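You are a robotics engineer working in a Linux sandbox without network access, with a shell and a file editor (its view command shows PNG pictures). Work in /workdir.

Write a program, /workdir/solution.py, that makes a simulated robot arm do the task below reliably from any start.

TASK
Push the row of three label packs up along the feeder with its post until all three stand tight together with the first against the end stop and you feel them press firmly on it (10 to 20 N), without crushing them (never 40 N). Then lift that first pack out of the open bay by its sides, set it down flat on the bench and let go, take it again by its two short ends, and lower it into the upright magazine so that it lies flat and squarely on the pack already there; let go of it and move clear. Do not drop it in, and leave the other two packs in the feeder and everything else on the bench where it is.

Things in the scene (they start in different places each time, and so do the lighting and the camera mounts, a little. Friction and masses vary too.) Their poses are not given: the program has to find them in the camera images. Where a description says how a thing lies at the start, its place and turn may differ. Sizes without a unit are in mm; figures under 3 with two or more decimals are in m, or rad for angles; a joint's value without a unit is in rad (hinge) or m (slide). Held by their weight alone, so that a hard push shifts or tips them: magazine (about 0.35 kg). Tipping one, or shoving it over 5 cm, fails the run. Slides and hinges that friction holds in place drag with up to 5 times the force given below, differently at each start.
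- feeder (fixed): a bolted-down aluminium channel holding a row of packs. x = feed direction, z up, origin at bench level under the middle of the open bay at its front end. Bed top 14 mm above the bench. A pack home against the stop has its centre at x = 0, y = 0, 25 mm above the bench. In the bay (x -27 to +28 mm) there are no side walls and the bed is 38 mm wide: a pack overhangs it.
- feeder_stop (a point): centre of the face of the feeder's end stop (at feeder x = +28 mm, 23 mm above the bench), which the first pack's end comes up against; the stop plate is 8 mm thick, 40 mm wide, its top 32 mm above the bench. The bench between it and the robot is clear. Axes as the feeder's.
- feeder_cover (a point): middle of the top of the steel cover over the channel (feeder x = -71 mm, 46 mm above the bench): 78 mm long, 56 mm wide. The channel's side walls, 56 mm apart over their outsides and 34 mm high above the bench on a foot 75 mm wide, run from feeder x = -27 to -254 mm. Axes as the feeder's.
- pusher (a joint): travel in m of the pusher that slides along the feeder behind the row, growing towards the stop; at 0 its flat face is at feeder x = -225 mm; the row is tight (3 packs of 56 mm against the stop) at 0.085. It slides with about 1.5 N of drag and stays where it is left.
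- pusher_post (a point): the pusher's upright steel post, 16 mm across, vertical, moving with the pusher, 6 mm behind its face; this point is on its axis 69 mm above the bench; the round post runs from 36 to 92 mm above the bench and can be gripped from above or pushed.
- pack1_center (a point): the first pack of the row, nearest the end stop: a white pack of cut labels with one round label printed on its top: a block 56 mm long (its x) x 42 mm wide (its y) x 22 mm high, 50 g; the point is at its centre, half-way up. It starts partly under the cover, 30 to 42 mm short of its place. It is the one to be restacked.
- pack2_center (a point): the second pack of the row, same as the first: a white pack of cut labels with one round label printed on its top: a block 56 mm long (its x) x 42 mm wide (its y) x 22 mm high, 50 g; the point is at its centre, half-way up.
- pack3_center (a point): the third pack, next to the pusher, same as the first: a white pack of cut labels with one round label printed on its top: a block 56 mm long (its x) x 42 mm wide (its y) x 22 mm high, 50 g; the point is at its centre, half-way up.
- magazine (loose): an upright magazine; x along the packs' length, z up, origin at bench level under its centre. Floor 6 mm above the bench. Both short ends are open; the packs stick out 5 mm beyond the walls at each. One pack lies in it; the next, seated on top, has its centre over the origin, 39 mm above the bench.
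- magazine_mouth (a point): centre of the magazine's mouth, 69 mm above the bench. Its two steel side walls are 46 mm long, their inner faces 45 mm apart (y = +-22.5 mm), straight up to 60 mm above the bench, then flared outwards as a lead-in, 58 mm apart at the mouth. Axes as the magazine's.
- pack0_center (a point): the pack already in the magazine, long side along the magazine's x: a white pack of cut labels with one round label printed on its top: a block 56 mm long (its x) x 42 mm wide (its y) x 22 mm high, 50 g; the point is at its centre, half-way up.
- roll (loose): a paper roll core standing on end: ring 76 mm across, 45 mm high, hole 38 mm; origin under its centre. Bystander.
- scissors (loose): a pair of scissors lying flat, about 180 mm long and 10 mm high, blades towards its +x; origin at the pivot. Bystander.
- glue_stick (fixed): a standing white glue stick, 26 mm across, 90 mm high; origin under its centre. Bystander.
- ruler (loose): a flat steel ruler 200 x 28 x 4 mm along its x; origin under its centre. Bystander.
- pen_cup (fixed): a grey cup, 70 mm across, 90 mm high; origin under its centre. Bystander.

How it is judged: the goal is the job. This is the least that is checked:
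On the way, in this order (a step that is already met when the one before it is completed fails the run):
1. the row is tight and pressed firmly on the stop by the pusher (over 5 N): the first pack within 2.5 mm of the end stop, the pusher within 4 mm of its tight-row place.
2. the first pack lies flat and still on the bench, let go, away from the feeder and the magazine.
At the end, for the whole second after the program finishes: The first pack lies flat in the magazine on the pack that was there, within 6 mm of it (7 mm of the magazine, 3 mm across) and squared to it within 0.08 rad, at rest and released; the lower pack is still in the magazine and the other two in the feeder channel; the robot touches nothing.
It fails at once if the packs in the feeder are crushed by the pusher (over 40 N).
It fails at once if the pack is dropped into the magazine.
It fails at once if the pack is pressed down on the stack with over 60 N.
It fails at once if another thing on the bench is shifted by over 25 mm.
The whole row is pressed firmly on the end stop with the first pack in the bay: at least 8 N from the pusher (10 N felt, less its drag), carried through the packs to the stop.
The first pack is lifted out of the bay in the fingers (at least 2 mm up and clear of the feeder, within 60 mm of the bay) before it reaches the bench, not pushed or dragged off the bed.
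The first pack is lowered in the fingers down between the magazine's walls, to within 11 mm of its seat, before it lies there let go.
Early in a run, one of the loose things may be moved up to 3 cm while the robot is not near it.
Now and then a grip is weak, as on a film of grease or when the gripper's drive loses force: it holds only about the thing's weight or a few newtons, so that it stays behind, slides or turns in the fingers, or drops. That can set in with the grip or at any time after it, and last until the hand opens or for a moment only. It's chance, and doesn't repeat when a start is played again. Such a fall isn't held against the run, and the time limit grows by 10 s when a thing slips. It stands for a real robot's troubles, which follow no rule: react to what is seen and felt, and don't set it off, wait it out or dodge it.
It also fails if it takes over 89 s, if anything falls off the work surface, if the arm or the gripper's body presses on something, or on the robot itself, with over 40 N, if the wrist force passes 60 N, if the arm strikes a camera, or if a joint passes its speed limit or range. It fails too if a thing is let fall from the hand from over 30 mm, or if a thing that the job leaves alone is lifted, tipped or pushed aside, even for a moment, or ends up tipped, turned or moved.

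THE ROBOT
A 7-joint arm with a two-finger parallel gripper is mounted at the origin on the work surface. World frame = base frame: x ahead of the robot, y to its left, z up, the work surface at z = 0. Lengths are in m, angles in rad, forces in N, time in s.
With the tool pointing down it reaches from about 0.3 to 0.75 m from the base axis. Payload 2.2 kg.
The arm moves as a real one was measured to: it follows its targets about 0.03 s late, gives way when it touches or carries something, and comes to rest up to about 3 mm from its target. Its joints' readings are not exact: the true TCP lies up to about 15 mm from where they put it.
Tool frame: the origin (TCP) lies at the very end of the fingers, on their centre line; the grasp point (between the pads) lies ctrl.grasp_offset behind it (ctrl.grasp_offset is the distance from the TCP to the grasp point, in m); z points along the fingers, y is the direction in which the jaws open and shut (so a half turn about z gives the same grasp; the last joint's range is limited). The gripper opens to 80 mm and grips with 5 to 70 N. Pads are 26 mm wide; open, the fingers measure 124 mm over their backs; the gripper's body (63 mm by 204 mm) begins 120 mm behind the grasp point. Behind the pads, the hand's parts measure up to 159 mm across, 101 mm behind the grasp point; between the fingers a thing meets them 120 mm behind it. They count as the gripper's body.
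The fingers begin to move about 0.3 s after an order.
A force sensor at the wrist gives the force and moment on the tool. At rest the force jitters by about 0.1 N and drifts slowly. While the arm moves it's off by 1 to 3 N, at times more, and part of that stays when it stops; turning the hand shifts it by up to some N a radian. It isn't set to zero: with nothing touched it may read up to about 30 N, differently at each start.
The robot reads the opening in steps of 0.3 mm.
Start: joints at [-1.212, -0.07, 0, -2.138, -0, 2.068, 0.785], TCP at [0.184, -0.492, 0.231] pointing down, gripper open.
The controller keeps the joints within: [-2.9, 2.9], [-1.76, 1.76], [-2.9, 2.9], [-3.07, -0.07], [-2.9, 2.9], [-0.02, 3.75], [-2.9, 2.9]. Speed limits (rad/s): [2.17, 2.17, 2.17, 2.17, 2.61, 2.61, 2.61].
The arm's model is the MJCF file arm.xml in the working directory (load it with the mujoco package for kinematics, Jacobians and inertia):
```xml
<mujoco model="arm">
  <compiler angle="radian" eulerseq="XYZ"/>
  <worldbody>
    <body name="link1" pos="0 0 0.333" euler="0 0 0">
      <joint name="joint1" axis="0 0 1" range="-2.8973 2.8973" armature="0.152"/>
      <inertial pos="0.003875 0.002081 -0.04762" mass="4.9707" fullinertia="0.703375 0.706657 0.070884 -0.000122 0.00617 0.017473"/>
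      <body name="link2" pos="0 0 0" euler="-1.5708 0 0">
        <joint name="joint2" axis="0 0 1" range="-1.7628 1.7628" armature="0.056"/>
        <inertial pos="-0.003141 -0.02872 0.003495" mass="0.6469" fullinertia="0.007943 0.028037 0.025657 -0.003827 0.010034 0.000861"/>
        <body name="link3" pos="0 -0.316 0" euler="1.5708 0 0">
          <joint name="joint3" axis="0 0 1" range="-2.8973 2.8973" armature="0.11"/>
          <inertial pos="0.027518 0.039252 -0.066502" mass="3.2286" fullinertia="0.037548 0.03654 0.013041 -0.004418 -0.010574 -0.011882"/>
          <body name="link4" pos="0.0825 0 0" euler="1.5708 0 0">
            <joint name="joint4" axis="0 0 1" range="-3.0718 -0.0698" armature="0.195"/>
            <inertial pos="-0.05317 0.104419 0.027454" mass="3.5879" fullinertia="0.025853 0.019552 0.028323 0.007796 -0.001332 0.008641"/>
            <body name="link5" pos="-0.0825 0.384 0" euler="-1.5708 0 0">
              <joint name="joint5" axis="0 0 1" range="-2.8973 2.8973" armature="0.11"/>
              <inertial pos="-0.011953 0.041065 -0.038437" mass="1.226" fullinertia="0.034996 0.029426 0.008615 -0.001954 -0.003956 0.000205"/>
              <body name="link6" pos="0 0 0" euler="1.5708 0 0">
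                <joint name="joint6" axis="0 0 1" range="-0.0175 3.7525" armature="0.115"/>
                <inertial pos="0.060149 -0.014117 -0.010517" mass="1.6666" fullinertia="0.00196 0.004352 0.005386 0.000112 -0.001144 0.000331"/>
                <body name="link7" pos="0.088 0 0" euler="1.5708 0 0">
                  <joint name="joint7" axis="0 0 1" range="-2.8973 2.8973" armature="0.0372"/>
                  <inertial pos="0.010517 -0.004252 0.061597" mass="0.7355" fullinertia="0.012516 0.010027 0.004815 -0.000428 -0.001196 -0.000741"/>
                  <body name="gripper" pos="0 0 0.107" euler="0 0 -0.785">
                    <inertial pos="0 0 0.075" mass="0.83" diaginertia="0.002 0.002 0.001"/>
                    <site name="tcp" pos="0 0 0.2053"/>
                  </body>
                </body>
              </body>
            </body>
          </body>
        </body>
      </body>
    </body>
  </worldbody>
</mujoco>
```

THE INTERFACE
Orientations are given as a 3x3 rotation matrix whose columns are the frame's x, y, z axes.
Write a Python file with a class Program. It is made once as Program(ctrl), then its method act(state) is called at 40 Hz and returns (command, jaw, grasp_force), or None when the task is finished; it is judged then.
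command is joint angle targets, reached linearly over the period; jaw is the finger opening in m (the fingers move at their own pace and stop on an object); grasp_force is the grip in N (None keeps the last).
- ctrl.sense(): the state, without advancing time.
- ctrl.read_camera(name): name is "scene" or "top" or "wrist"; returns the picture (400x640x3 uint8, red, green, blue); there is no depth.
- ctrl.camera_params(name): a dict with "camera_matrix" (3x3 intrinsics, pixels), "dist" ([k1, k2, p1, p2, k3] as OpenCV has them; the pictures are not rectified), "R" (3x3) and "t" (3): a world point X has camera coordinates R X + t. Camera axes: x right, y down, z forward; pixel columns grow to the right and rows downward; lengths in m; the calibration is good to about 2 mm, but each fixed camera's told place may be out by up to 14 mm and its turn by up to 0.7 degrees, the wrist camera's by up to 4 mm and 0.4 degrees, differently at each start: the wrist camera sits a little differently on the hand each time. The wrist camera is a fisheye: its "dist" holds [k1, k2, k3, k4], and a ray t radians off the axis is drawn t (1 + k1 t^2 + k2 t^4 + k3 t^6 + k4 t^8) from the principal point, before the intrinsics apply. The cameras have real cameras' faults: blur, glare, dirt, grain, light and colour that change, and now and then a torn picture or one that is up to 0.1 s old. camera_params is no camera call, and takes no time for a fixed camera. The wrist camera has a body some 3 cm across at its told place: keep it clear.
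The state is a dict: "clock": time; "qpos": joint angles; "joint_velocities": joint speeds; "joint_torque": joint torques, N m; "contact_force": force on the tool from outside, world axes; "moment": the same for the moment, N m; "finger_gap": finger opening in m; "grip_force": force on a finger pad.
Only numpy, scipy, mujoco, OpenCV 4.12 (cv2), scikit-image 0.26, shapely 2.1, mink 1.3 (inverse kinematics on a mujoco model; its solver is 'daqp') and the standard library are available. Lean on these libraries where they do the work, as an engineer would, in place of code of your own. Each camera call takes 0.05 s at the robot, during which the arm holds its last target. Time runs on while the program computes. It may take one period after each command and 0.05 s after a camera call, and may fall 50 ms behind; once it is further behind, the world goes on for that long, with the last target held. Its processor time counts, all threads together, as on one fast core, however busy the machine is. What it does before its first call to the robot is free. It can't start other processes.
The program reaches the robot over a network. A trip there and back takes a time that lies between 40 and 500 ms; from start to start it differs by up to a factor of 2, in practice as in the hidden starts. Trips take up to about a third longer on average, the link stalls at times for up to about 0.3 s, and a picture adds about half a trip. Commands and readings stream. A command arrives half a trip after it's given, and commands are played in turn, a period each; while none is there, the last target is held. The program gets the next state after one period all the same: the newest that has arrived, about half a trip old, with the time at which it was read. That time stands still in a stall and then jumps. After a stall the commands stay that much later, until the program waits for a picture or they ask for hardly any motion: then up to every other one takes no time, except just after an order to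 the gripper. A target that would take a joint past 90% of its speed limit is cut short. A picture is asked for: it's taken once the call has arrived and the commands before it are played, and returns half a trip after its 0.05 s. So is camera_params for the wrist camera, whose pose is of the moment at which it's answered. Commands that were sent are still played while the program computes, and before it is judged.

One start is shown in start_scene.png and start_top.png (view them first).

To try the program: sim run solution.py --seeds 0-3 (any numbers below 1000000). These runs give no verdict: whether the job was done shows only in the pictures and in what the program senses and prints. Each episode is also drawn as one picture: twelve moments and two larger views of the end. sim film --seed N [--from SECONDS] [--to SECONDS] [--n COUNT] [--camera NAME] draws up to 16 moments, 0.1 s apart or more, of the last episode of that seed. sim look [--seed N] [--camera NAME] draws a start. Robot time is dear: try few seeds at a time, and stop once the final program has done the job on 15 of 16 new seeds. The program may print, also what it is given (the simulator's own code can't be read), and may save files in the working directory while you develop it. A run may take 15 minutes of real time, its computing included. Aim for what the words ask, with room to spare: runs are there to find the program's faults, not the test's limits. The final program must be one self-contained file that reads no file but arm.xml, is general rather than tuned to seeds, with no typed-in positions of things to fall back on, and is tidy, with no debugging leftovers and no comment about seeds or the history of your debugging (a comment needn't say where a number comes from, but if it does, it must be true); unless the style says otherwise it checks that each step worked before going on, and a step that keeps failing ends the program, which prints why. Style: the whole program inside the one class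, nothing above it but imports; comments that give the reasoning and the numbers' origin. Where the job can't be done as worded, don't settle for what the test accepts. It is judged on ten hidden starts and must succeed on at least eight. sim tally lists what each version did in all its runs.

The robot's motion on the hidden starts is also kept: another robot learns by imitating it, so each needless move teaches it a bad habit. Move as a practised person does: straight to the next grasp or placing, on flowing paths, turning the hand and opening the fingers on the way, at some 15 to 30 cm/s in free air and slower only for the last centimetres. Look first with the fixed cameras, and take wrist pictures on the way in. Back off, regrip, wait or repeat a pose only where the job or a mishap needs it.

View /workdir/start_scene.png

View /workdir/start_top.png

```bash
cd /workdir; ls -la; sim --help; sim run --help; sim look --help; sim film --help; nproc; python -V
```

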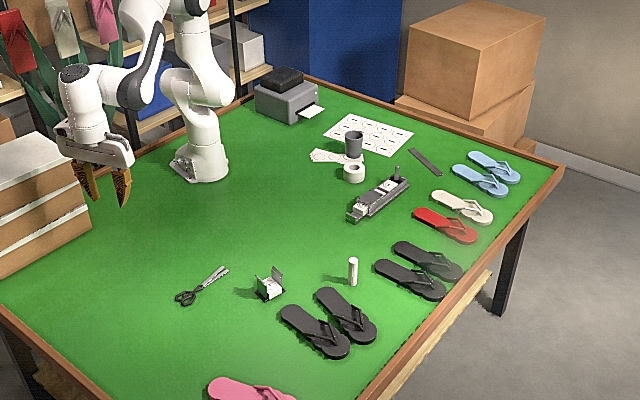

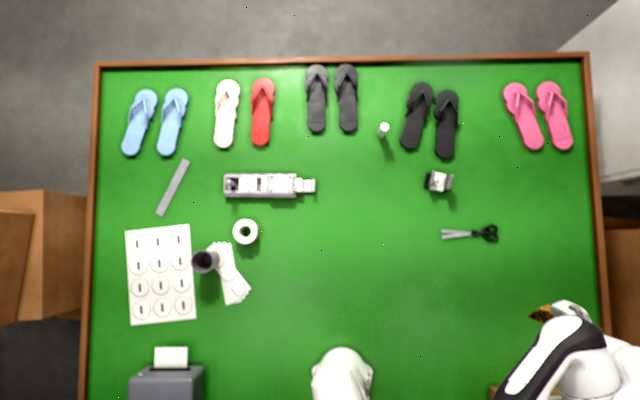

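```text
total 796
drwxr-xr-x  3 agent agent   4096 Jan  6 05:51 .
drwxr-xr-x 23 root  root    4096 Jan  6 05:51 ..
-rw-r--r--  1 agent agent   2534 Jan  1  1970 arm.xml
drwxr-xr-x  2 agent agent   4096 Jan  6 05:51 pics
-rw-r--r--  1 agent agent 455417 Jan  1  1970 start_scene.png
-rw-r--r--  1 agent agent 339799 Jan  1  1970 start_top.png
usage: sim [-h] {run,look,film,tally} ...

positional arguments:
  {run,look,film,tally}

options:
  -h, --help            show this help message and exit
usage: sim run [-h] [--seeds SEEDS] [--film] program

positional arguments:
  program

options:
  -h, --help     show this help message and exit
  --seeds SEEDS
  --film
usage: sim look [-h] [--seed SEED] [--camera CAMERA]

options:
  -h, --help       show this help message and exit
  --seed SEED
  --camera CAMERA
usage: sim film [-h] [--seed SEED] [--from START] [--to STOP] [--n N]
                [--camera CAMERA]

options:
  -h, --help       show this help message and exit
  --seed SEED
  --from START
  --to STOP
  --n N
  --camera CAMERA
4
Python 3.13.15
```

```bash
cd /workdir; for s in 1 2 3 4 5 6; do sim look --seed $s --camera top; done; sim look --seed 1 --camera wrist; sim look --seed 1; ls pics; sim tally
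```

```text
picture: /workdir/pics/look_1.png
picture: /workdir/pics/look_2.png
picture: /workdir/pics/look_3.png
picture: /workdir/pics/look_4.png
picture: /workdir/pics/look_5.png
picture: /workdir/pics/look_6.png
picture: /workdir/pics/look_7.png
picture: /workdir/pics/look_8.png
look_1.png
look_2.png
look_3.png
look_4.png
look_5.png
look_6.png
look_7.png
look_8.png
no runs yet
```

```bash
cd /workdir; python -c "
import cv2,numpy as np
im=[cv2.imread(f'pics/look_{i}.png') for i in range(1,9)]
print([i.shape for i in im])
im=[cv2.resize(i,(640,400)) for i in im]
cv2.imwrite('m.png',np.vstack([np.hstack(im[i:i+2]) for i in range(0,8,2)]))"
```

View /workdir/m.png

```text
[(400, 640, 3), (400, 640, 3), (400, 640, 3), (400, 640, 3), (400, 640, 3), (400, 640, 3), (400, 640, 3), (400, 640, 3)]
```

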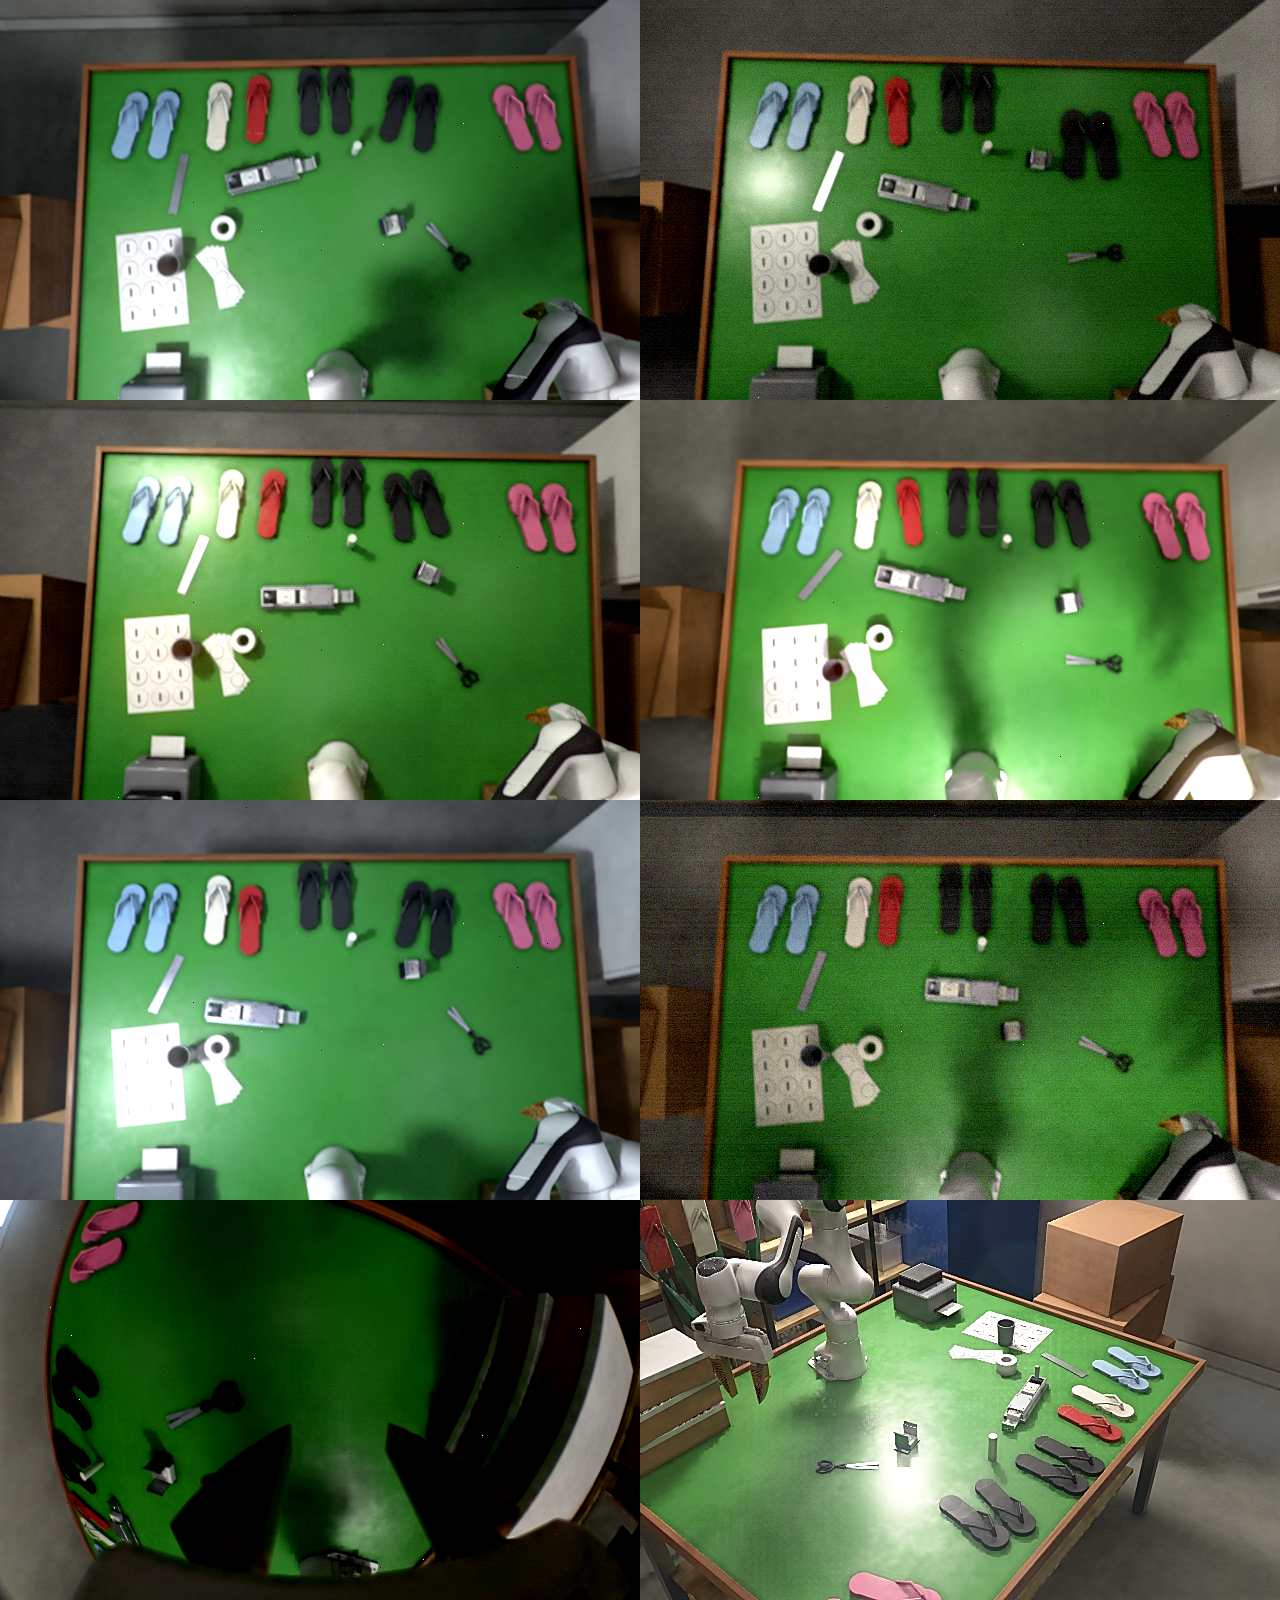

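```bash
cd /workdir; mkdir -p d; cat > probe.py <<'E'
import numpy as np, pickle, time, os
class Program:
    def __init__(s, ctrl):
        s.c=ctrl
        print([a for a in dir(ctrl) if not a.startswith('_')], ctrl.grasp_offset)
        st=ctrl.sense(); print(st)
        D={}
        for n in ['top','scene','wrist']:
            p=ctrl.camera_params(n); t0=ctrl.sense()['clock']; im=ctrl.read_camera(n); D[n]=(p,im); print(n,p,t0,ctrl.sense()['clock'])
        D['st']=ctrl.sense()
        pickle.dump(D,open(f'd/probe{len(os.listdir("d"))}.pk','wb'))
        s.k=0
    def act(s,st):
        s.k+=1
        print(st['clock'],st['contact_force'])
        if s.k>5: return None
        return st['qpos'],0.08,None
E
sim run probe.py --seeds 1-2; ls d pics
```

```text
seed 1: ran (2.13 s)
  peaks (forces smoothed over 0.04 s; joint_speed as a share of its limit): {'wrist_N': 0.14, 'joint_speed': 0.01}
  printed:
    ['MotionError', 'camera_params', 'grasp_offset', 'read_camera', 'sense'] 0.0189
    {'clock': 0.0, 'qpos': array([-1.21199967e+00, -7.02809662e-02,  4.55570952e-07, -2.14011188e+00,
            2.36872848e-05,  2.06804186e+00,  7.84999547e-01]), 'joint_velocities': array([-1.67162843e-03,  1.18123173e-05,  2.21814747e-03,  1.60777182e-03,
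            1.10009486e-03,  1.82054344e-03,  7.93154751e-04]), 'joint_torque': array([-6.18292094e-03, -2.82777481e+01, -5.27911484e-02,  2.35762911e+01,
            5.53778308e-01,  2.66205486e+00,  9.66815393e-02]), 'contact_force': array([ 1.03759412, -6.53703911, -2.97531353]), 'moment': array([ 0.01793507, -0.01003715,  0.01326385]), 'grip_force': 0.0, 'finger_gap': 0.08059999999999999}
    top {'camera_matrix': array([[381.46111111,   0.        , 319.5       ],
           [  0.        , 381.46111111, 199.5       ],
           [  0.        ,   0.        ,   1.        ]]), 'dist': array([-0.,  0.,  0.,  0.,  0.]), 'R': array([[-0.0201501 , -0.99977269, -0.00696707],
           [-0.99435121,  0.02076619, -0.10408858],
           [ 0.10420959,  0.00483032, -0.99454363]]), 't': array([0.07135137, 0.52396454, 1.1755817 ])} 0.0 0.15
    scene {'camera_matrix': array([[604.5,   0. , 332.2],
           [  0. , 604.5, 199. ],
           [  0. ,   0. ,   1. ]]), 'dist': array([0.0327, 0.    , 0.    , 0.    , 0.    ]), 'R': array([[ 0.79359443,  0.60837784,  0.00918065],
           [ 0.36319362, -0.46155199, -0.80935787],
           [-0.48815805,  0.64563625, -0.58724404]]), 't': array([-0.45059531, -0.11329472,  2.18316082])} 0.15 0.3333
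    wrist {'camera_matrix': array([[247.032,   0.   , 319.044],
           [  0.   , 247.128, 201.428],
           [  0.   ,   0.   ,   1.   ]]), 'dist': array([-0.02242,  0.00425, -0.00316,  0.00027]), 'R': array([[-0.9361414 , -0.351622  ,  0.00111456],
           [-0.33714175,  0.89848118,  0.28118857],
           [-0.0998735 ,  0.26285649, -0.95965189]]), 't': array([0.01937816, 0.46576991, 0.56925962])} 0.4333 0.6167
    0.6167 [ 1.04269594 -6.56815209 -2.93739845]
    0.6417 [ 1.03134934 -6.46678031 -2.93173358]
    0.6667 [ 0.93011172 -6.46253837 -2.97019106]
    0.6917 [ 1.01836109 -6.52489586 -2.99010337]
    0.7083 [ 1.02173607 -6.50317486 -3.0825924 ]
    0.7417 [ 1.11934834 -6.71686653 -2.78118078]
seed 2: ran (2.11 s)
  peaks (forces smoothed over 0.04 s; joint_speed as a share of its limit): {'wrist_N': 0.14, 'joint_speed': 0.01}
  printed:
    ['MotionError', 'camera_params', 'grasp_offset', 'read_camera', 'sense'] 0.0189
    {'clock': 0.0, 'qpos': array([-1.21199650e+00, -7.02808856e-02,  1.97082487e-06, -2.14010975e+00,
            2.11240640e-05,  2.06804375e+00,  7.85001117e-01]), 'joint_velocities': array([ 0.00118039,  0.00078217,  0.00129058, -0.00147013,  0.00086175,
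            0.00083537,  0.00019632]), 'joint_torque': array([-7.31054297e-03, -2.82845383e+01, -6.38473713e-02,  2.35674045e+01,
            5.49215302e-01,  2.65971574e+00,  8.87957455e-02]), 'contact_force': array([-0.26594932, -2.51591526, -9.89654036]), 'moment': array([ 0.0598826 , -0.14400463,  0.03379989]), 'grip_force': 0.0, 'finger_gap': 0.08059999999999999}
    top {'camera_matrix': array([[381.46111111,   0.        , 319.5       ],
           [  0.        , 381.46111111, 199.5       ],
           [  0.        ,   0.        ,   1.        ]]), 'dist': array([-0.,  0.,  0.,  0.,  0.]), 'R': array([[ 0.01083115, -0.99964842,  0.02420177],
           [-0.99460889, -0.01326646, -0.1028453 ],
           [ 0.10313022, -0.02295737, -0.9944029 ]]), 't': array([0.03286049, 0.54438563, 1.1914969 ])} 0.0 0.1417
    scene {'camera_matrix': array([[604.5,   0. , 332.2],
           [  0. , 604.5, 199. ],
           [  0. ,   0. ,   1. ]]), 'dist': array([0.0327, 0.    , 0.    , 0.    , 0.    ]), 'R': array([[ 0.79438184,  0.60714996, -0.01806691],
           [ 0.35342813, -0.48619903, -0.79918649],
           [-0.49401016,  0.62847388, -0.60081156]]), 't': array([-0.44925322, -0.10949577,  2.1828927 ])} 0.1417 0.3167
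    wrist {'camera_matrix': array([[247.032,   0.   , 319.044],
           [  0.   , 247.128, 201.428],
           [  0.   ,   0.   ,   1.   ]]), 'dist': array([-0.02242,  0.00425, -0.00316,  0.00027]), 'R': array([[-0.93614137, -0.35162208,  0.00111454],
           [-0.33714182,  0.89848114,  0.28118862],
           [-0.09987351,  0.26285654, -0.95965187]]), 't': array([0.01937467, 0.46576457, 0.56926364])} 0.4083 0.5917
    0.5917 [-0.23563931 -2.60379663 -9.94980207]
    0.6167 [-0.33294492 -2.52763916 -9.93327365]
    0.6417 [-0.23163218 -2.53649052 -9.88795108]
    0.6667 [-0.22135778 -2.53044606 -9.97352708]
    0.6917 [-0.1945968  -2.46345392 -9.96918289]
    0.7167 [-0.29477924 -2.44705168 -9.82192264]
seed 1 drawn, picture: /workdir/pics/film_2_1.png
seed 2 drawn, picture: /workdir/pics/film_2_2.png
2 run
d:
probe0.pk
probe1.pk

pics:
film_2_1.png
film_2_2.png
look_1.png
look_2.png
look_3.png
look_4.png
look_5.png
look_6.png
look_7.png
look_8.png
```

```bash
cd /workdir; cat > k.py <<'E'
import pickle,numpy as np,mujoco,cv2
np.set_printoptions(precision=5,suppress=True)
m=mujoco.MjModel.from_xml_path('arm.xml');d=mujoco.MjData(m)
def fk(q):
    d.qpos[:]=q;mujoco.mj_kinematics(m,d);return d.site_xpos[0].copy(),d.site_xmat[0].reshape(3,3).copy()
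if __name__=='__main__':
  out=[]
  for i in (0,1):
    D=pickle.load(open(f'd/probe{i}.pk','rb'))
    p,R=fk(D['st']['qpos']);print(p,R)
    c=D['wrist'][0];C=-c['R'].T@c['t'];print('cam in tool',R.T@(C-p));print(R.T@c['R'].T)
    for n in('top','scene'):
        c=D[n][0];print(n,-c['R'].T@c['t'])
    c=D['top'][0]
    xs=np.arange(0.85,0.25,-0.001);ys=np.arange(0.55,-0.55,-0.001)
    X,Y=np.meshgrid(xs,ys,indexing='ij');P=np.stack([X,Y,0*X+0.02],-1)@c['R'].T+c['t']
    uv=(P/P[...,2:])@c['camera_matrix'].T
    out.append(cv2.remap(D['top'][1],uv[...,0].astype('f'),uv[...,1].astype('f'),cv2.INTER_CUBIC)[...,::-1])
  cv2.imwrite('m.png',np.vstack(out))
E
python k.py
```

View /workdir/m.png

View /workdir/pics/film_2_1.png

```text
[ 0.18408 -0.49081  0.23022] [[ 0.35113 -0.93633 -0.0006 ]
 [-0.93632 -0.35113  0.00169]
 [-0.00179 -0.00003 -1.     ]]
cam in tool [ 0.0825  -0.02014 -0.18523]
[[ 0.00052 -0.96015 -0.27947]
 [ 1.       0.00018  0.00124]
 [-0.00114 -0.27947  0.96015]]
top [0.41822 0.06742 1.24002]
scene [ 1.47395 -1.15236  1.21588]
[ 0.18408 -0.49081  0.23022] [[ 0.35113 -0.93633 -0.0006 ]
 [-0.93632 -0.35113  0.00168]
 [-0.00179 -0.00003 -1.     ]]
cam in tool [ 0.08251 -0.02015 -0.18522]
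[[ 0.00052 -0.96015 -0.27947]
 [ 1.       0.00018  0.00124]
 [-0.00114 -0.27947  0.96015]]
top [0.39994 0.05478 1.2242 ]
scene [ 1.46447 -1.18769  1.19449]
```

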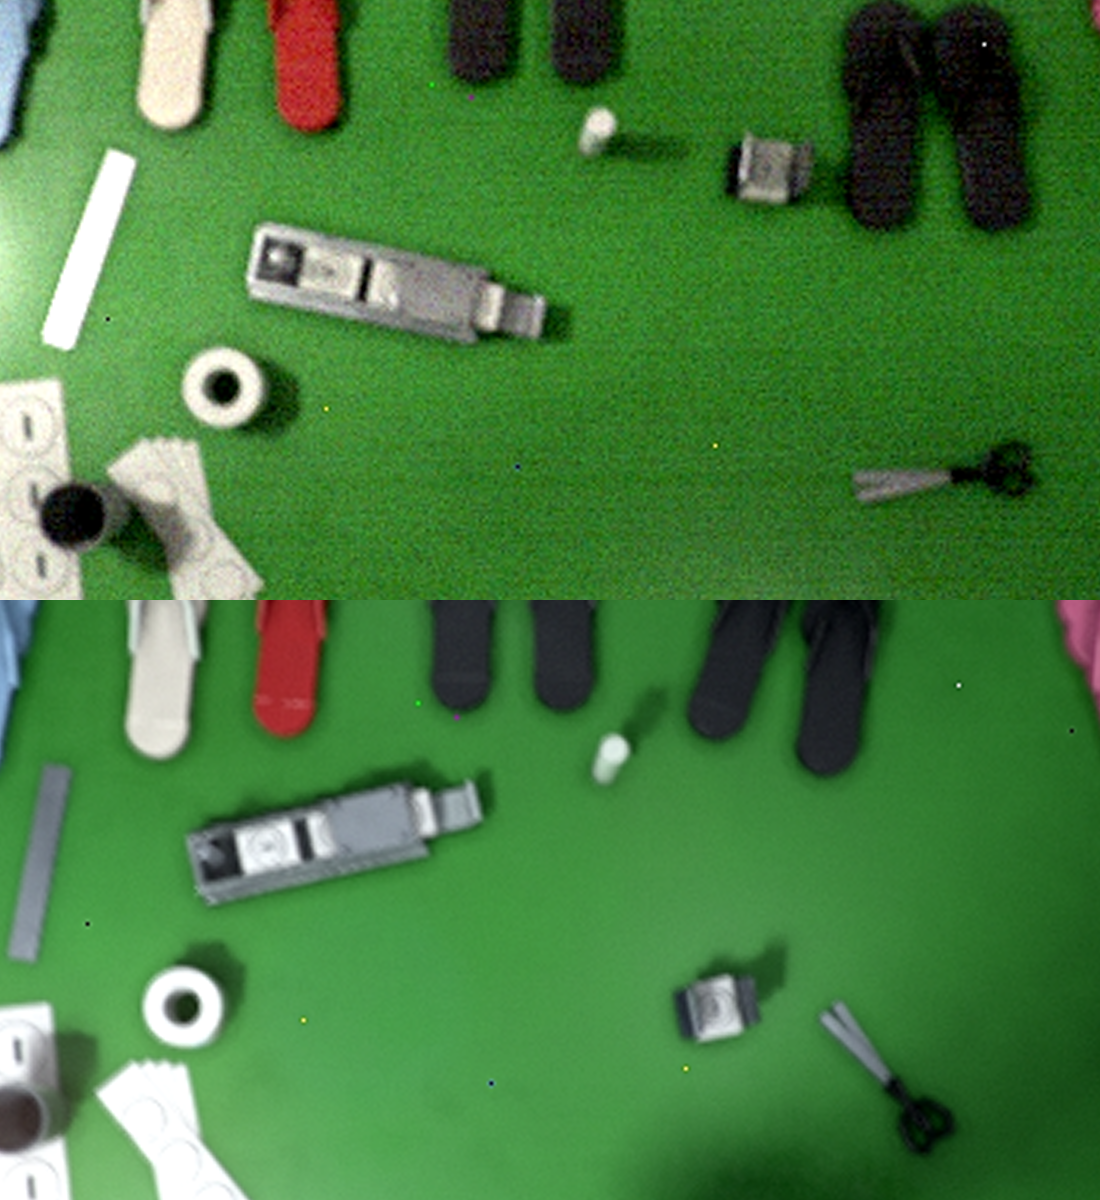

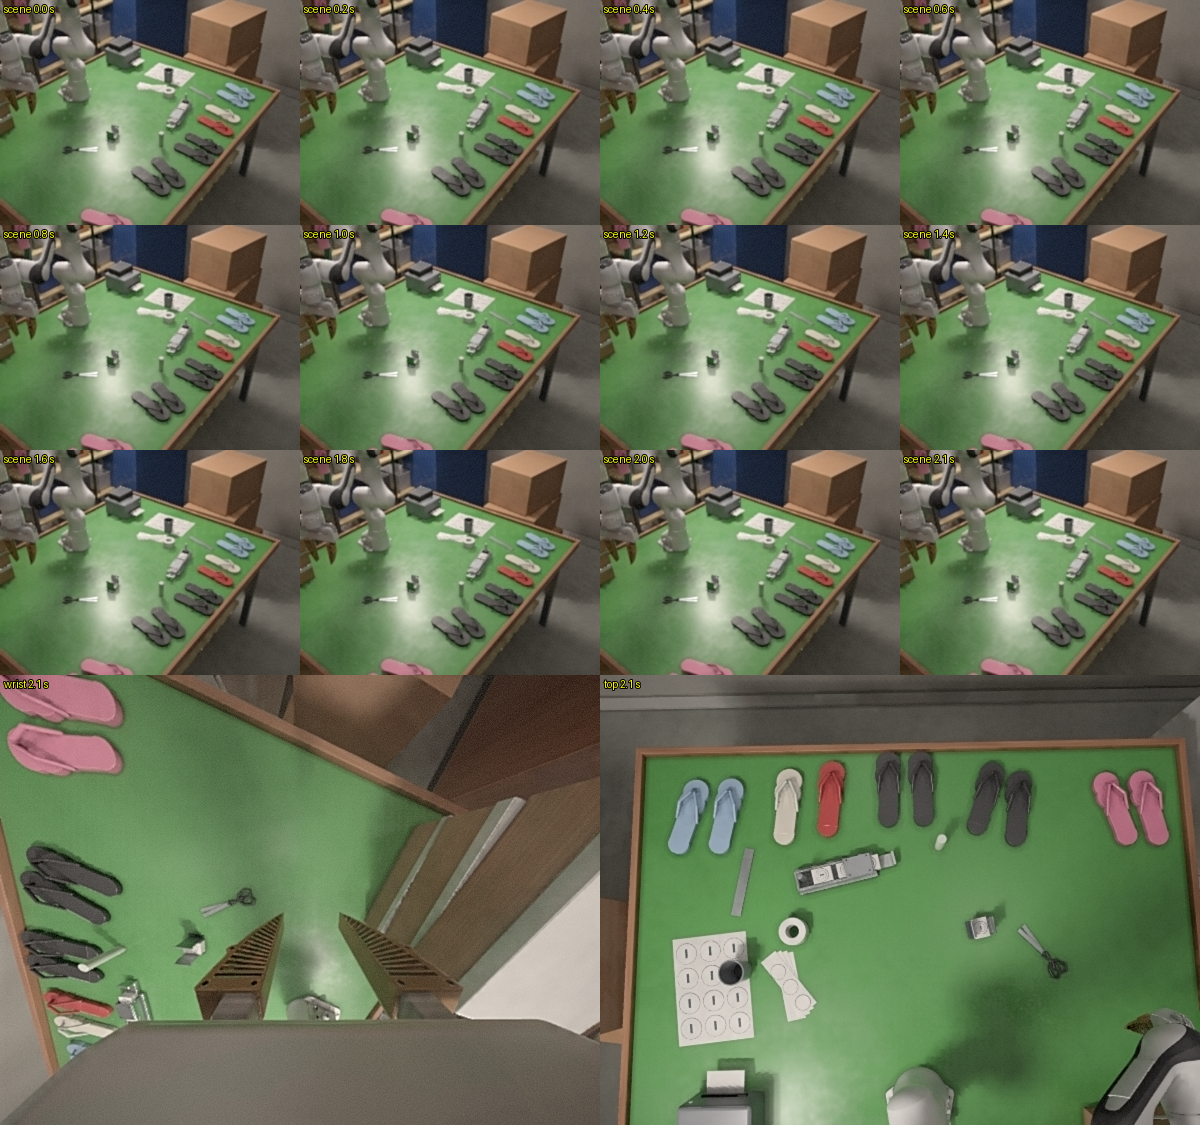

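```bash
cd /workdir; for s in $(seq 7 30); do sim look --seed $s --camera top >/dev/null; done; ls pics | wc -l
cat > c1.py <<'E'
import pickle,numpy as np,cv2
D=pickle.load(open('d/probe1.pk','rb'));c=D['top'][0]
xs=np.arange(0.85,0.2,-0.0025);ys=np.arange(0.55,-0.55,-0.0025)
X,Y=np.meshgrid(xs,ys,indexing='ij');P=np.stack([X,Y,0*X+0.02],-1)@c['R'].T+c['t']
uv=((P/P[...,2:])@c['camera_matrix'].T).astype('f')
o=[];o2=[]
for i in list(range(1,7))+list(range(9,33)):
    im=cv2.remap(cv2.imread(f'pics/look_{i}.png'),uv[...,0],uv[...,1],cv2.INTER_LINEAR)
    o.append(im)
    f=cv2.GaussianBlur(im.astype('f'),(0,0),0.8)
    g=(f[...,1]-(f[...,0]+f[...,2])/2)/(f[...,1]+8)
    bg=cv2.medianBlur(np.clip(g*255,0,255).astype('u1'),61)/255
    o2.append((np.clip(1-g/np.maximum(bg,.1),0,1)*255).astype('u1'))
cv2.imwrite('m.png',np.vstack([np.hstack(o[i:i+5]) for i in range(0,30,5)]))
cv2.imwrite('m2.png',np.vstack([np.hstack(o2[i:i+5]) for i in range(0,30,5)]))
E
python c1.py
```

View /workdir/m.png

View /workdir/m2.png

```text
34
```

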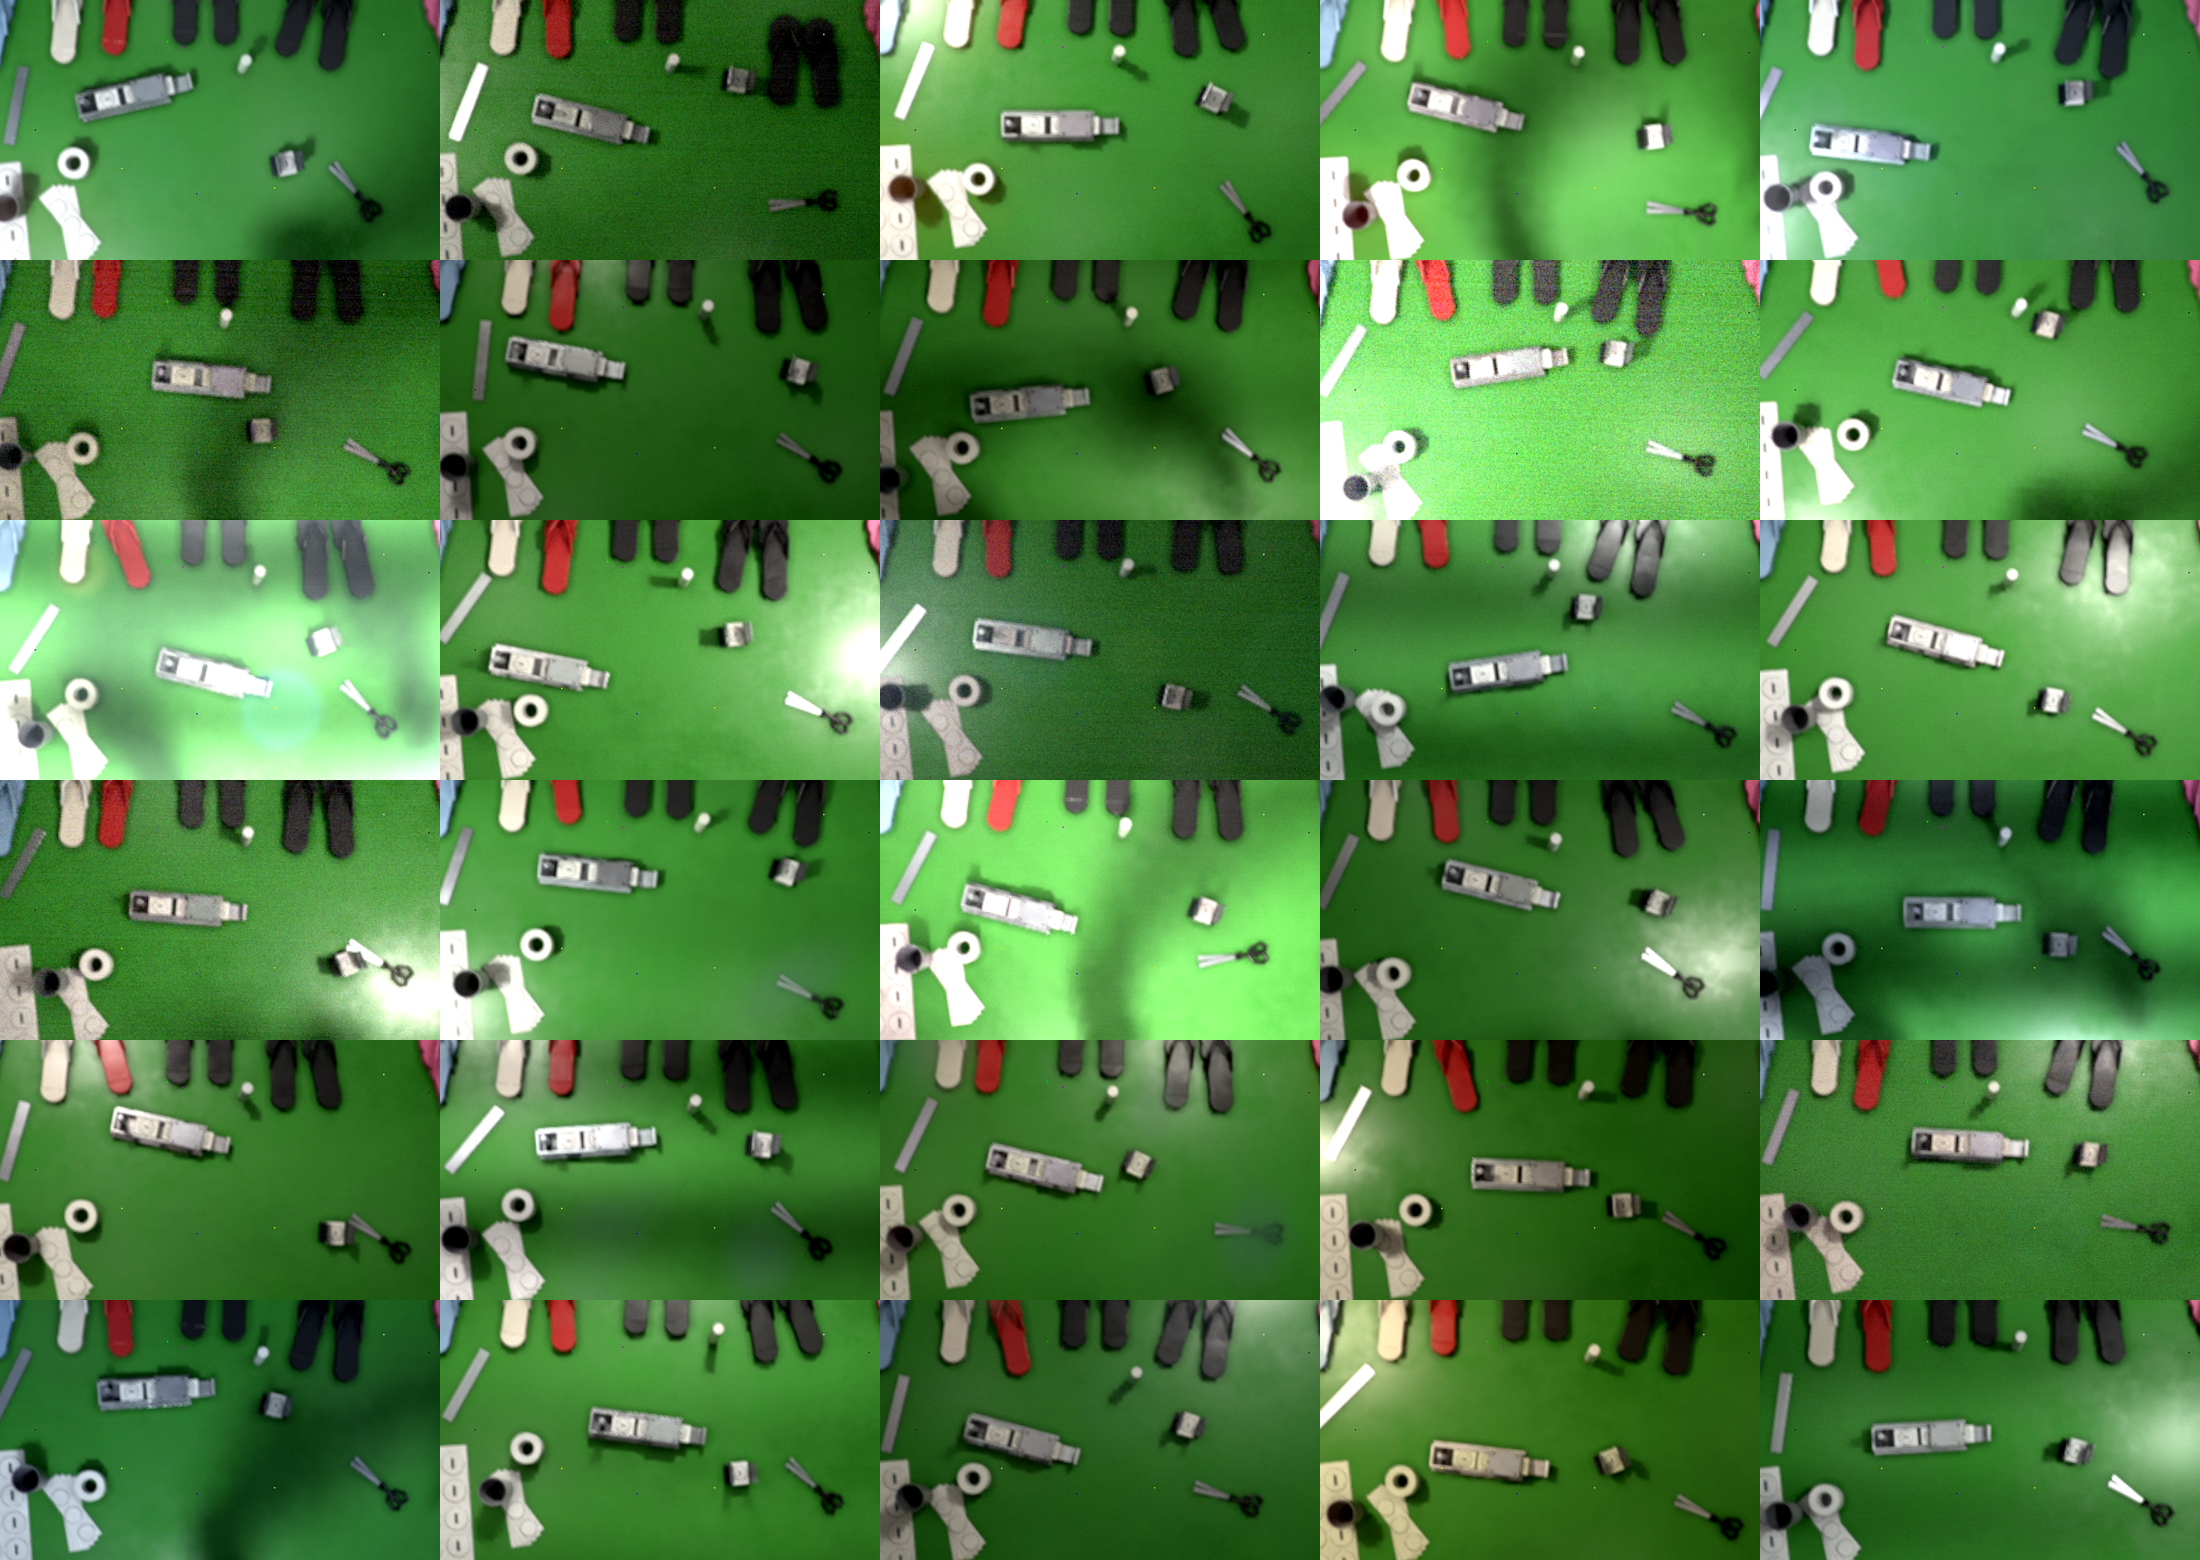

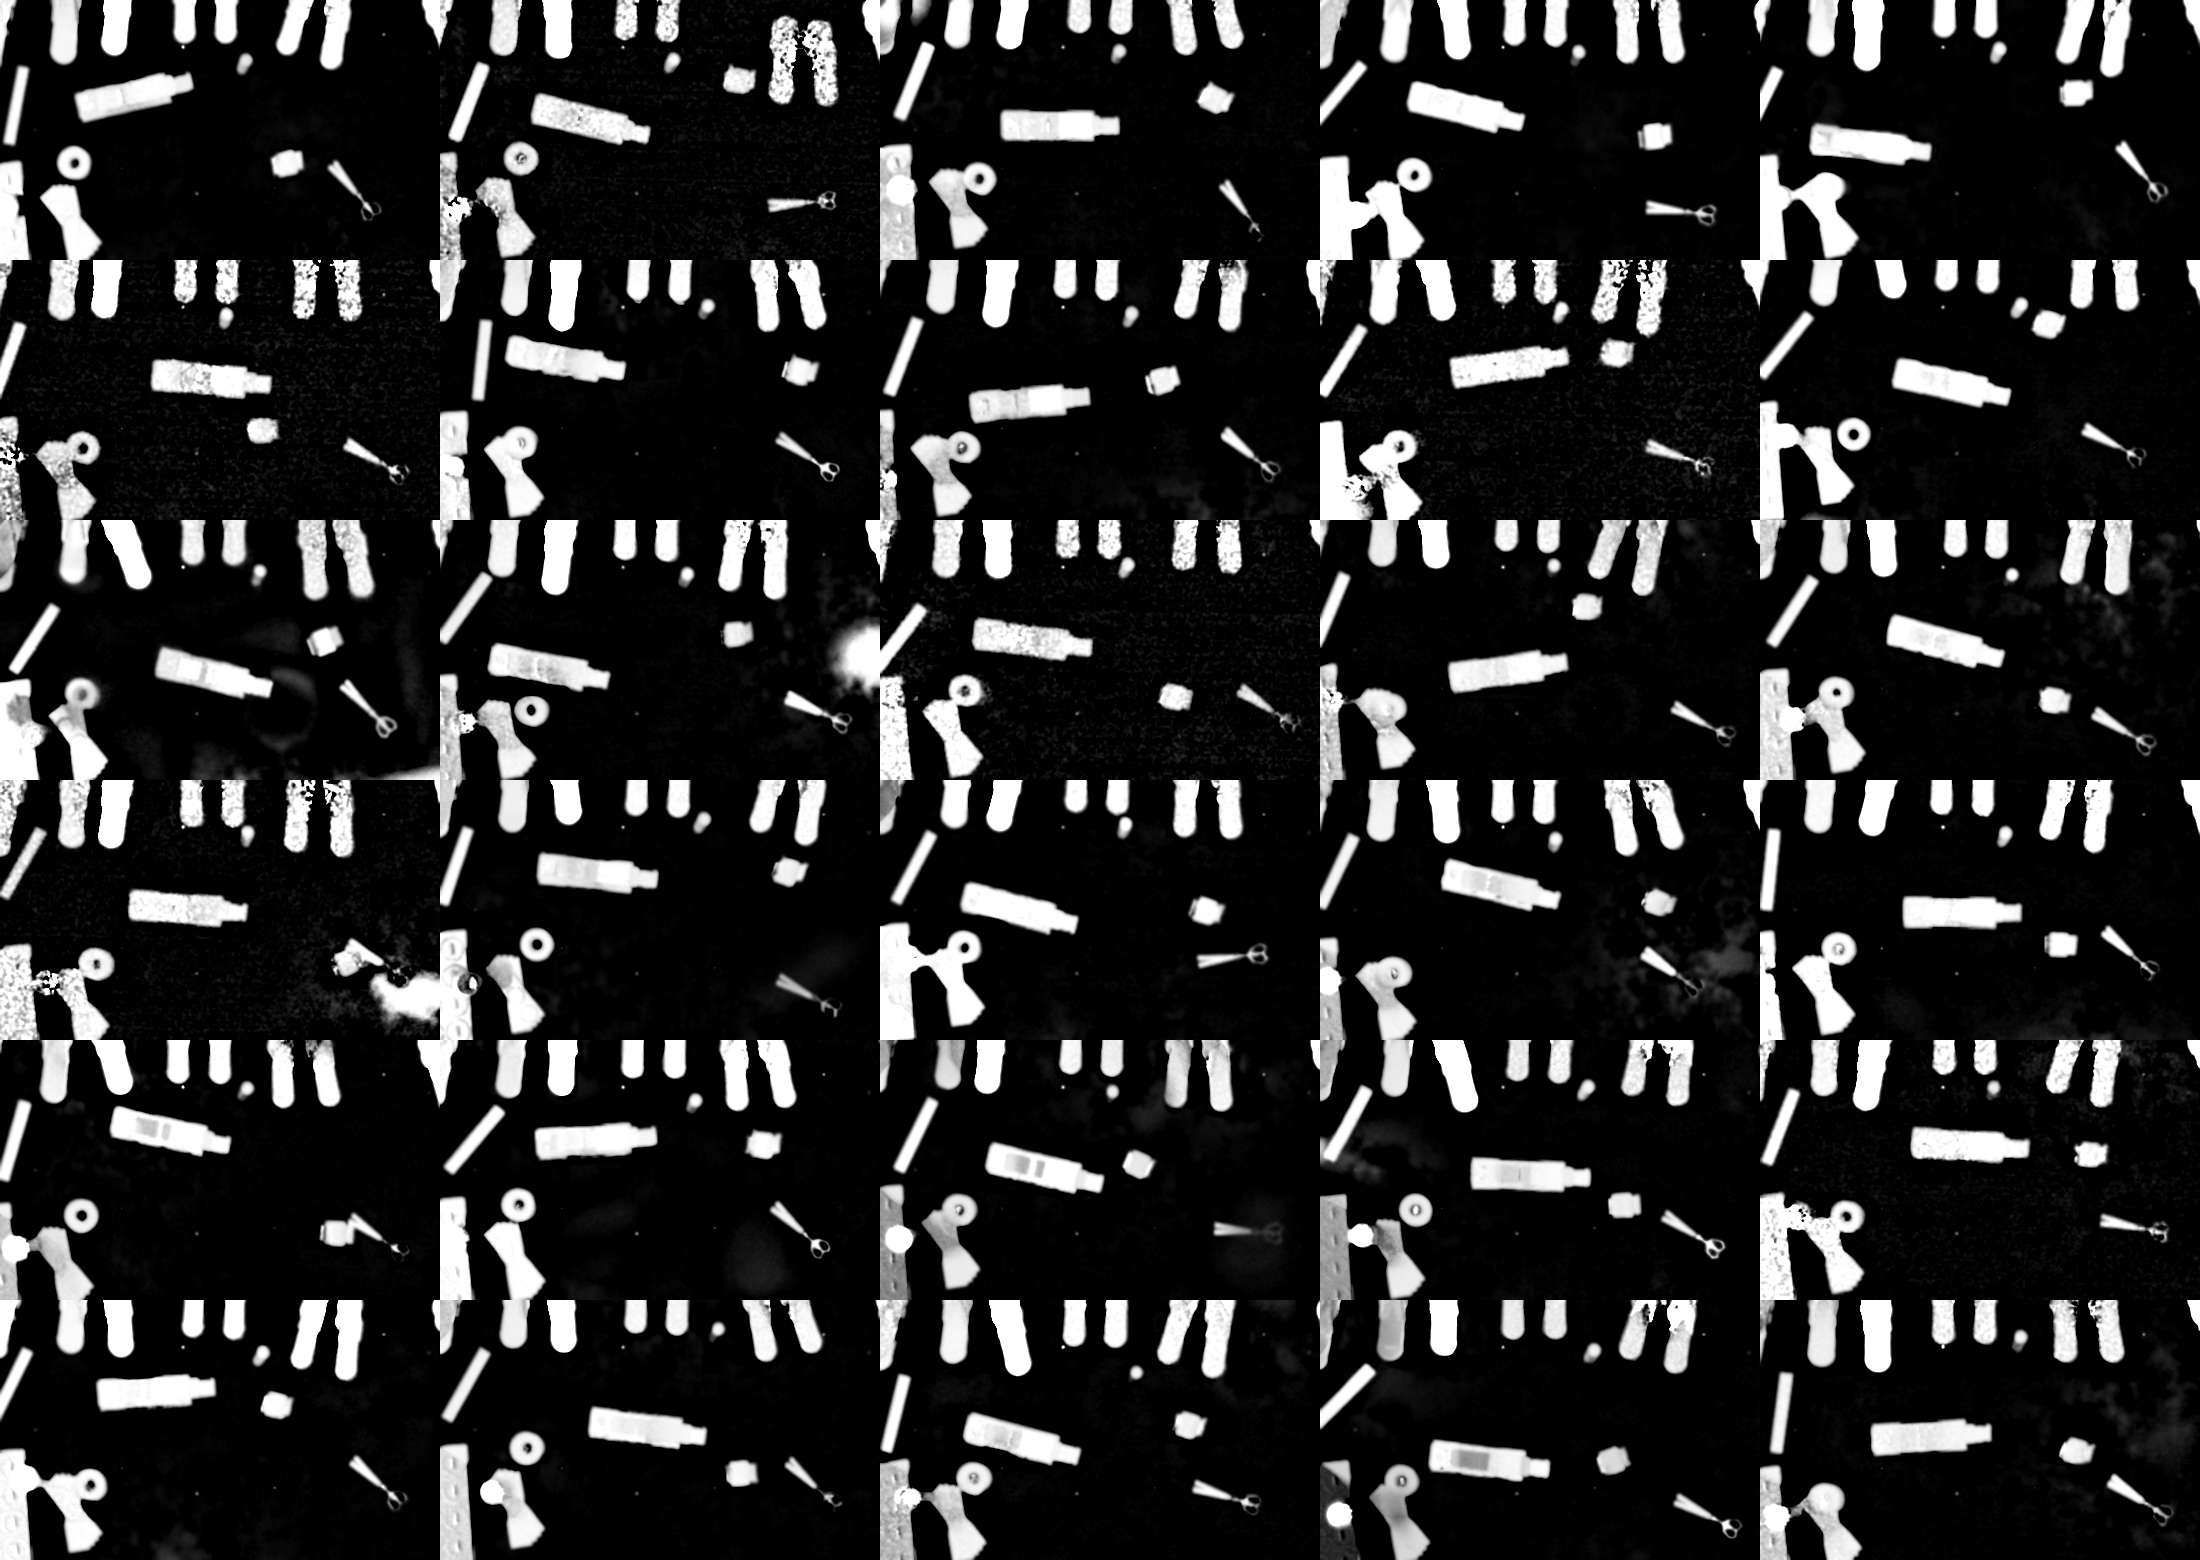

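```bash
cd /workdir; cat > ex.py <<'E'
import numpy as np, pickle, time, os, cv2, mujoco, mink
class Program:
    def __init__(s, ctrl):
        s.c=ctrl
        s.m=mujoco.MjModel.from_xml_path('arm.xml'); s.d=mujoco.MjData(s.m)
        s.cfg=mink.Configuration(s.m); s.task=mink.FrameTask('tcp','site',1.0,0.5)
        s.post=mink.PostureTask(s.m,np.array([0,0,1e-2,0,0,0,0])); s.post.set_target(np.zeros(7))
        s.st=ctrl.sense(); s.q=s.st['qpos'].copy(); s.cfg.update(s.q)
        p,R=s.fk(s.q); s.pose=np.r_[p,np.arctan2(R[1,0],R[0,0])]
        s.jaw=.08; s.log=[]; s.pics=[]; s.g=s.run()
    def fk(s,q):
        s.d.qpos[:]=q;mujoco.mj_kinematics(s.m,s.d);return s.d.site_xpos[0].copy(),s.d.site_xmat[0].reshape(3,3).copy()
    def act(s,st):
        s.st=st
        try: next(s.g)
        except StopIteration:
            pickle.dump((s.pics,s.log),open(f'd/ex_{s.name}.pk','wb')); return None
        c,n=np.cos(s.pose[3]),np.sin(s.pose[3])
        s.task.set_target(mink.SE3.from_rotation_and_translation(mink.SO3.from_matrix(np.array([[c,n,0],[n,-c,0],[0,0,-1.]])),s.pose[:3]))
        for _ in range(2): s.cfg.integrate_inplace(mink.solve_ik(s.cfg,[s.task,s.post],1.0,'daqp',1e-6,limits=[]),1.0)
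        s.log.append((st,s.pose.copy(),s.cfg.q.copy(),time.process_time()))
        return s.cfg.q.copy(),s.jaw,None
    def move(s,p,v=.28):
        p=np.array(p,float);T=max(np.linalg.norm((p-s.pose)[:3])/v,abs(p[3]-s.pose[3])/1.6,.05)
        n=int(np.ceil(T*40));P=np.linspace(s.pose,p,n+1);w=np.hanning(17);w/=w.sum()
        P=np.vstack([[P[0]]*16,P,[P[-1]]*16]);P=np.stack([np.convolve(P[:,i],w,'valid') for i in range(4)],1)
        for x in P: s.pose=x; yield
    def wait(s,t):
        for _ in range(int(t*40)): yield
    def pic(s,tag,n='wrist'):
        a=s.c.sense();im=s.c.read_camera(n);s.pics.append((tag,im,a,s.c.sense(),s.c.camera_params(n)))
    def run(s):
        s.pic('top','top');s.pic('scene','scene');s.pic('start')
        c=s.pics[0][4]
        xs=np.arange(0.8,0.25,-0.0025);ys=np.arange(0.55,-0.55,-0.0025)
        X,Y=np.meshgrid(xs,ys,indexing='ij');P=np.stack([X,Y,0*X+0.02],-1)@c['R'].T+c['t']
        uv=((P/P[...,2:])@c['camera_matrix'].T).astype('f')
        f=cv2.GaussianBlur(cv2.remap(s.pics[0][1],uv[...,0],uv[...,1],1).astype('f'),(0,0),.8)
        g=(f[...,1]-(f[...,0]+f[...,2])/2)/(f[...,1]+8)
        bg=cv2.medianBlur(np.clip(g*255,0,255).astype('u1'),61)/255
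        A=(1-g/np.maximum(bg,.1))>.5
        n,L=cv2.connectedComponents(A.astype('u1'))
        for i in range(1,n):
            Q=np.c_[X[L==i],Y[L==i]];m=Q.mean(0)
            if len(Q)<400 or m[0]>.72:continue
            w,V=np.linalg.eigh(np.cov(Q.T));e=np.sqrt(12*w)
            if .25<e[1]<.32 and .06<e[0]<.085 and abs(V[1,1])>.9:
                u=V[:,1]*-np.sign(V[1,1]);F=m+u*.118;fy=np.arctan2(u[1],u[0])
            if e[1]<.085 and e[0]>.04 and m[1]<0: M=m
        print(F,fy,M);s.name=f'{int(F[0]*1000)}'
        at=lambda x,y,z,a:[*(F+u*x+np.array([-u[1],u[0]])*y),z,fy+a]
        yield from s.move([.4,-.25,.2,-.7]);yield from s.wait(.1);s.pic('way')
        for tag,p in [('post',at(-.2,0,.135,np.pi/2)),('post2',at(-.15,-.06,.125,np.pi/2)),('f3',at(-.05,0,.125,np.pi)),('bay',at(0,0,.08,np.pi)),('bay2',at(.06,0,.07,np.pi)),('up',at(.03,0,.13,np.pi/2)),('mag0',[M[0],M[1]+.06,.12,-np.pi/2]),('mag',[M[0],M[1]+.06,.095,-np.pi/2]),('mag2',[M[0]-.03,M[1],.1,0])]:
            yield from s.move(p);yield from s.wait(.1);s.pic(tag)
        s.jaw=.04;yield from s.wait(1);s.pic('j40')
        s.jaw=0;yield from s.wait(1);s.pic('j0')
E
sim run ex.py --seeds 1-3; ls d
```

```text
seed 1: ran (20.93 s)
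  peaks (forces smoothed over 0.04 s; joint_speed as a share of its limit): {'wrist_N': 3.88, 'joint_speed': 0.69}
  printed:
    [0.63838921 0.1092526 ] -1.3424663638450616 [ 0.4429403  -0.16747761]
seed 2: ran (20.49 s)
  peaks (forces smoothed over 0.04 s; joint_speed as a share of its limit): {'wrist_N': 3.64, 'joint_speed': 0.71}
  printed:
    [0.53946608 0.04941085] -1.7791677820496825 [ 0.68026862 -0.21996777]
seed 3: ran (20.52 s, 0.05 s of it while the program computed)
  peaks (forces smoothed over 0.04 s; joint_speed as a share of its limit): {'wrist_N': 3.63, 'joint_speed': 0.71}
  printed:
    [ 0.53011689 -0.00751782] -1.5318939723104295 [ 0.60944367 -0.28680111]
seed 1 drawn, picture: /workdir/pics/film_5_1.png
seed 2 drawn, picture: /workdir/pics/film_5_2.png
seed 3 drawn, picture: /workdir/pics/film_5_3.png
3 run
ex_530.pk
ex_539.pk
ex_638.pk
probe0.pk
probe1.pk
```

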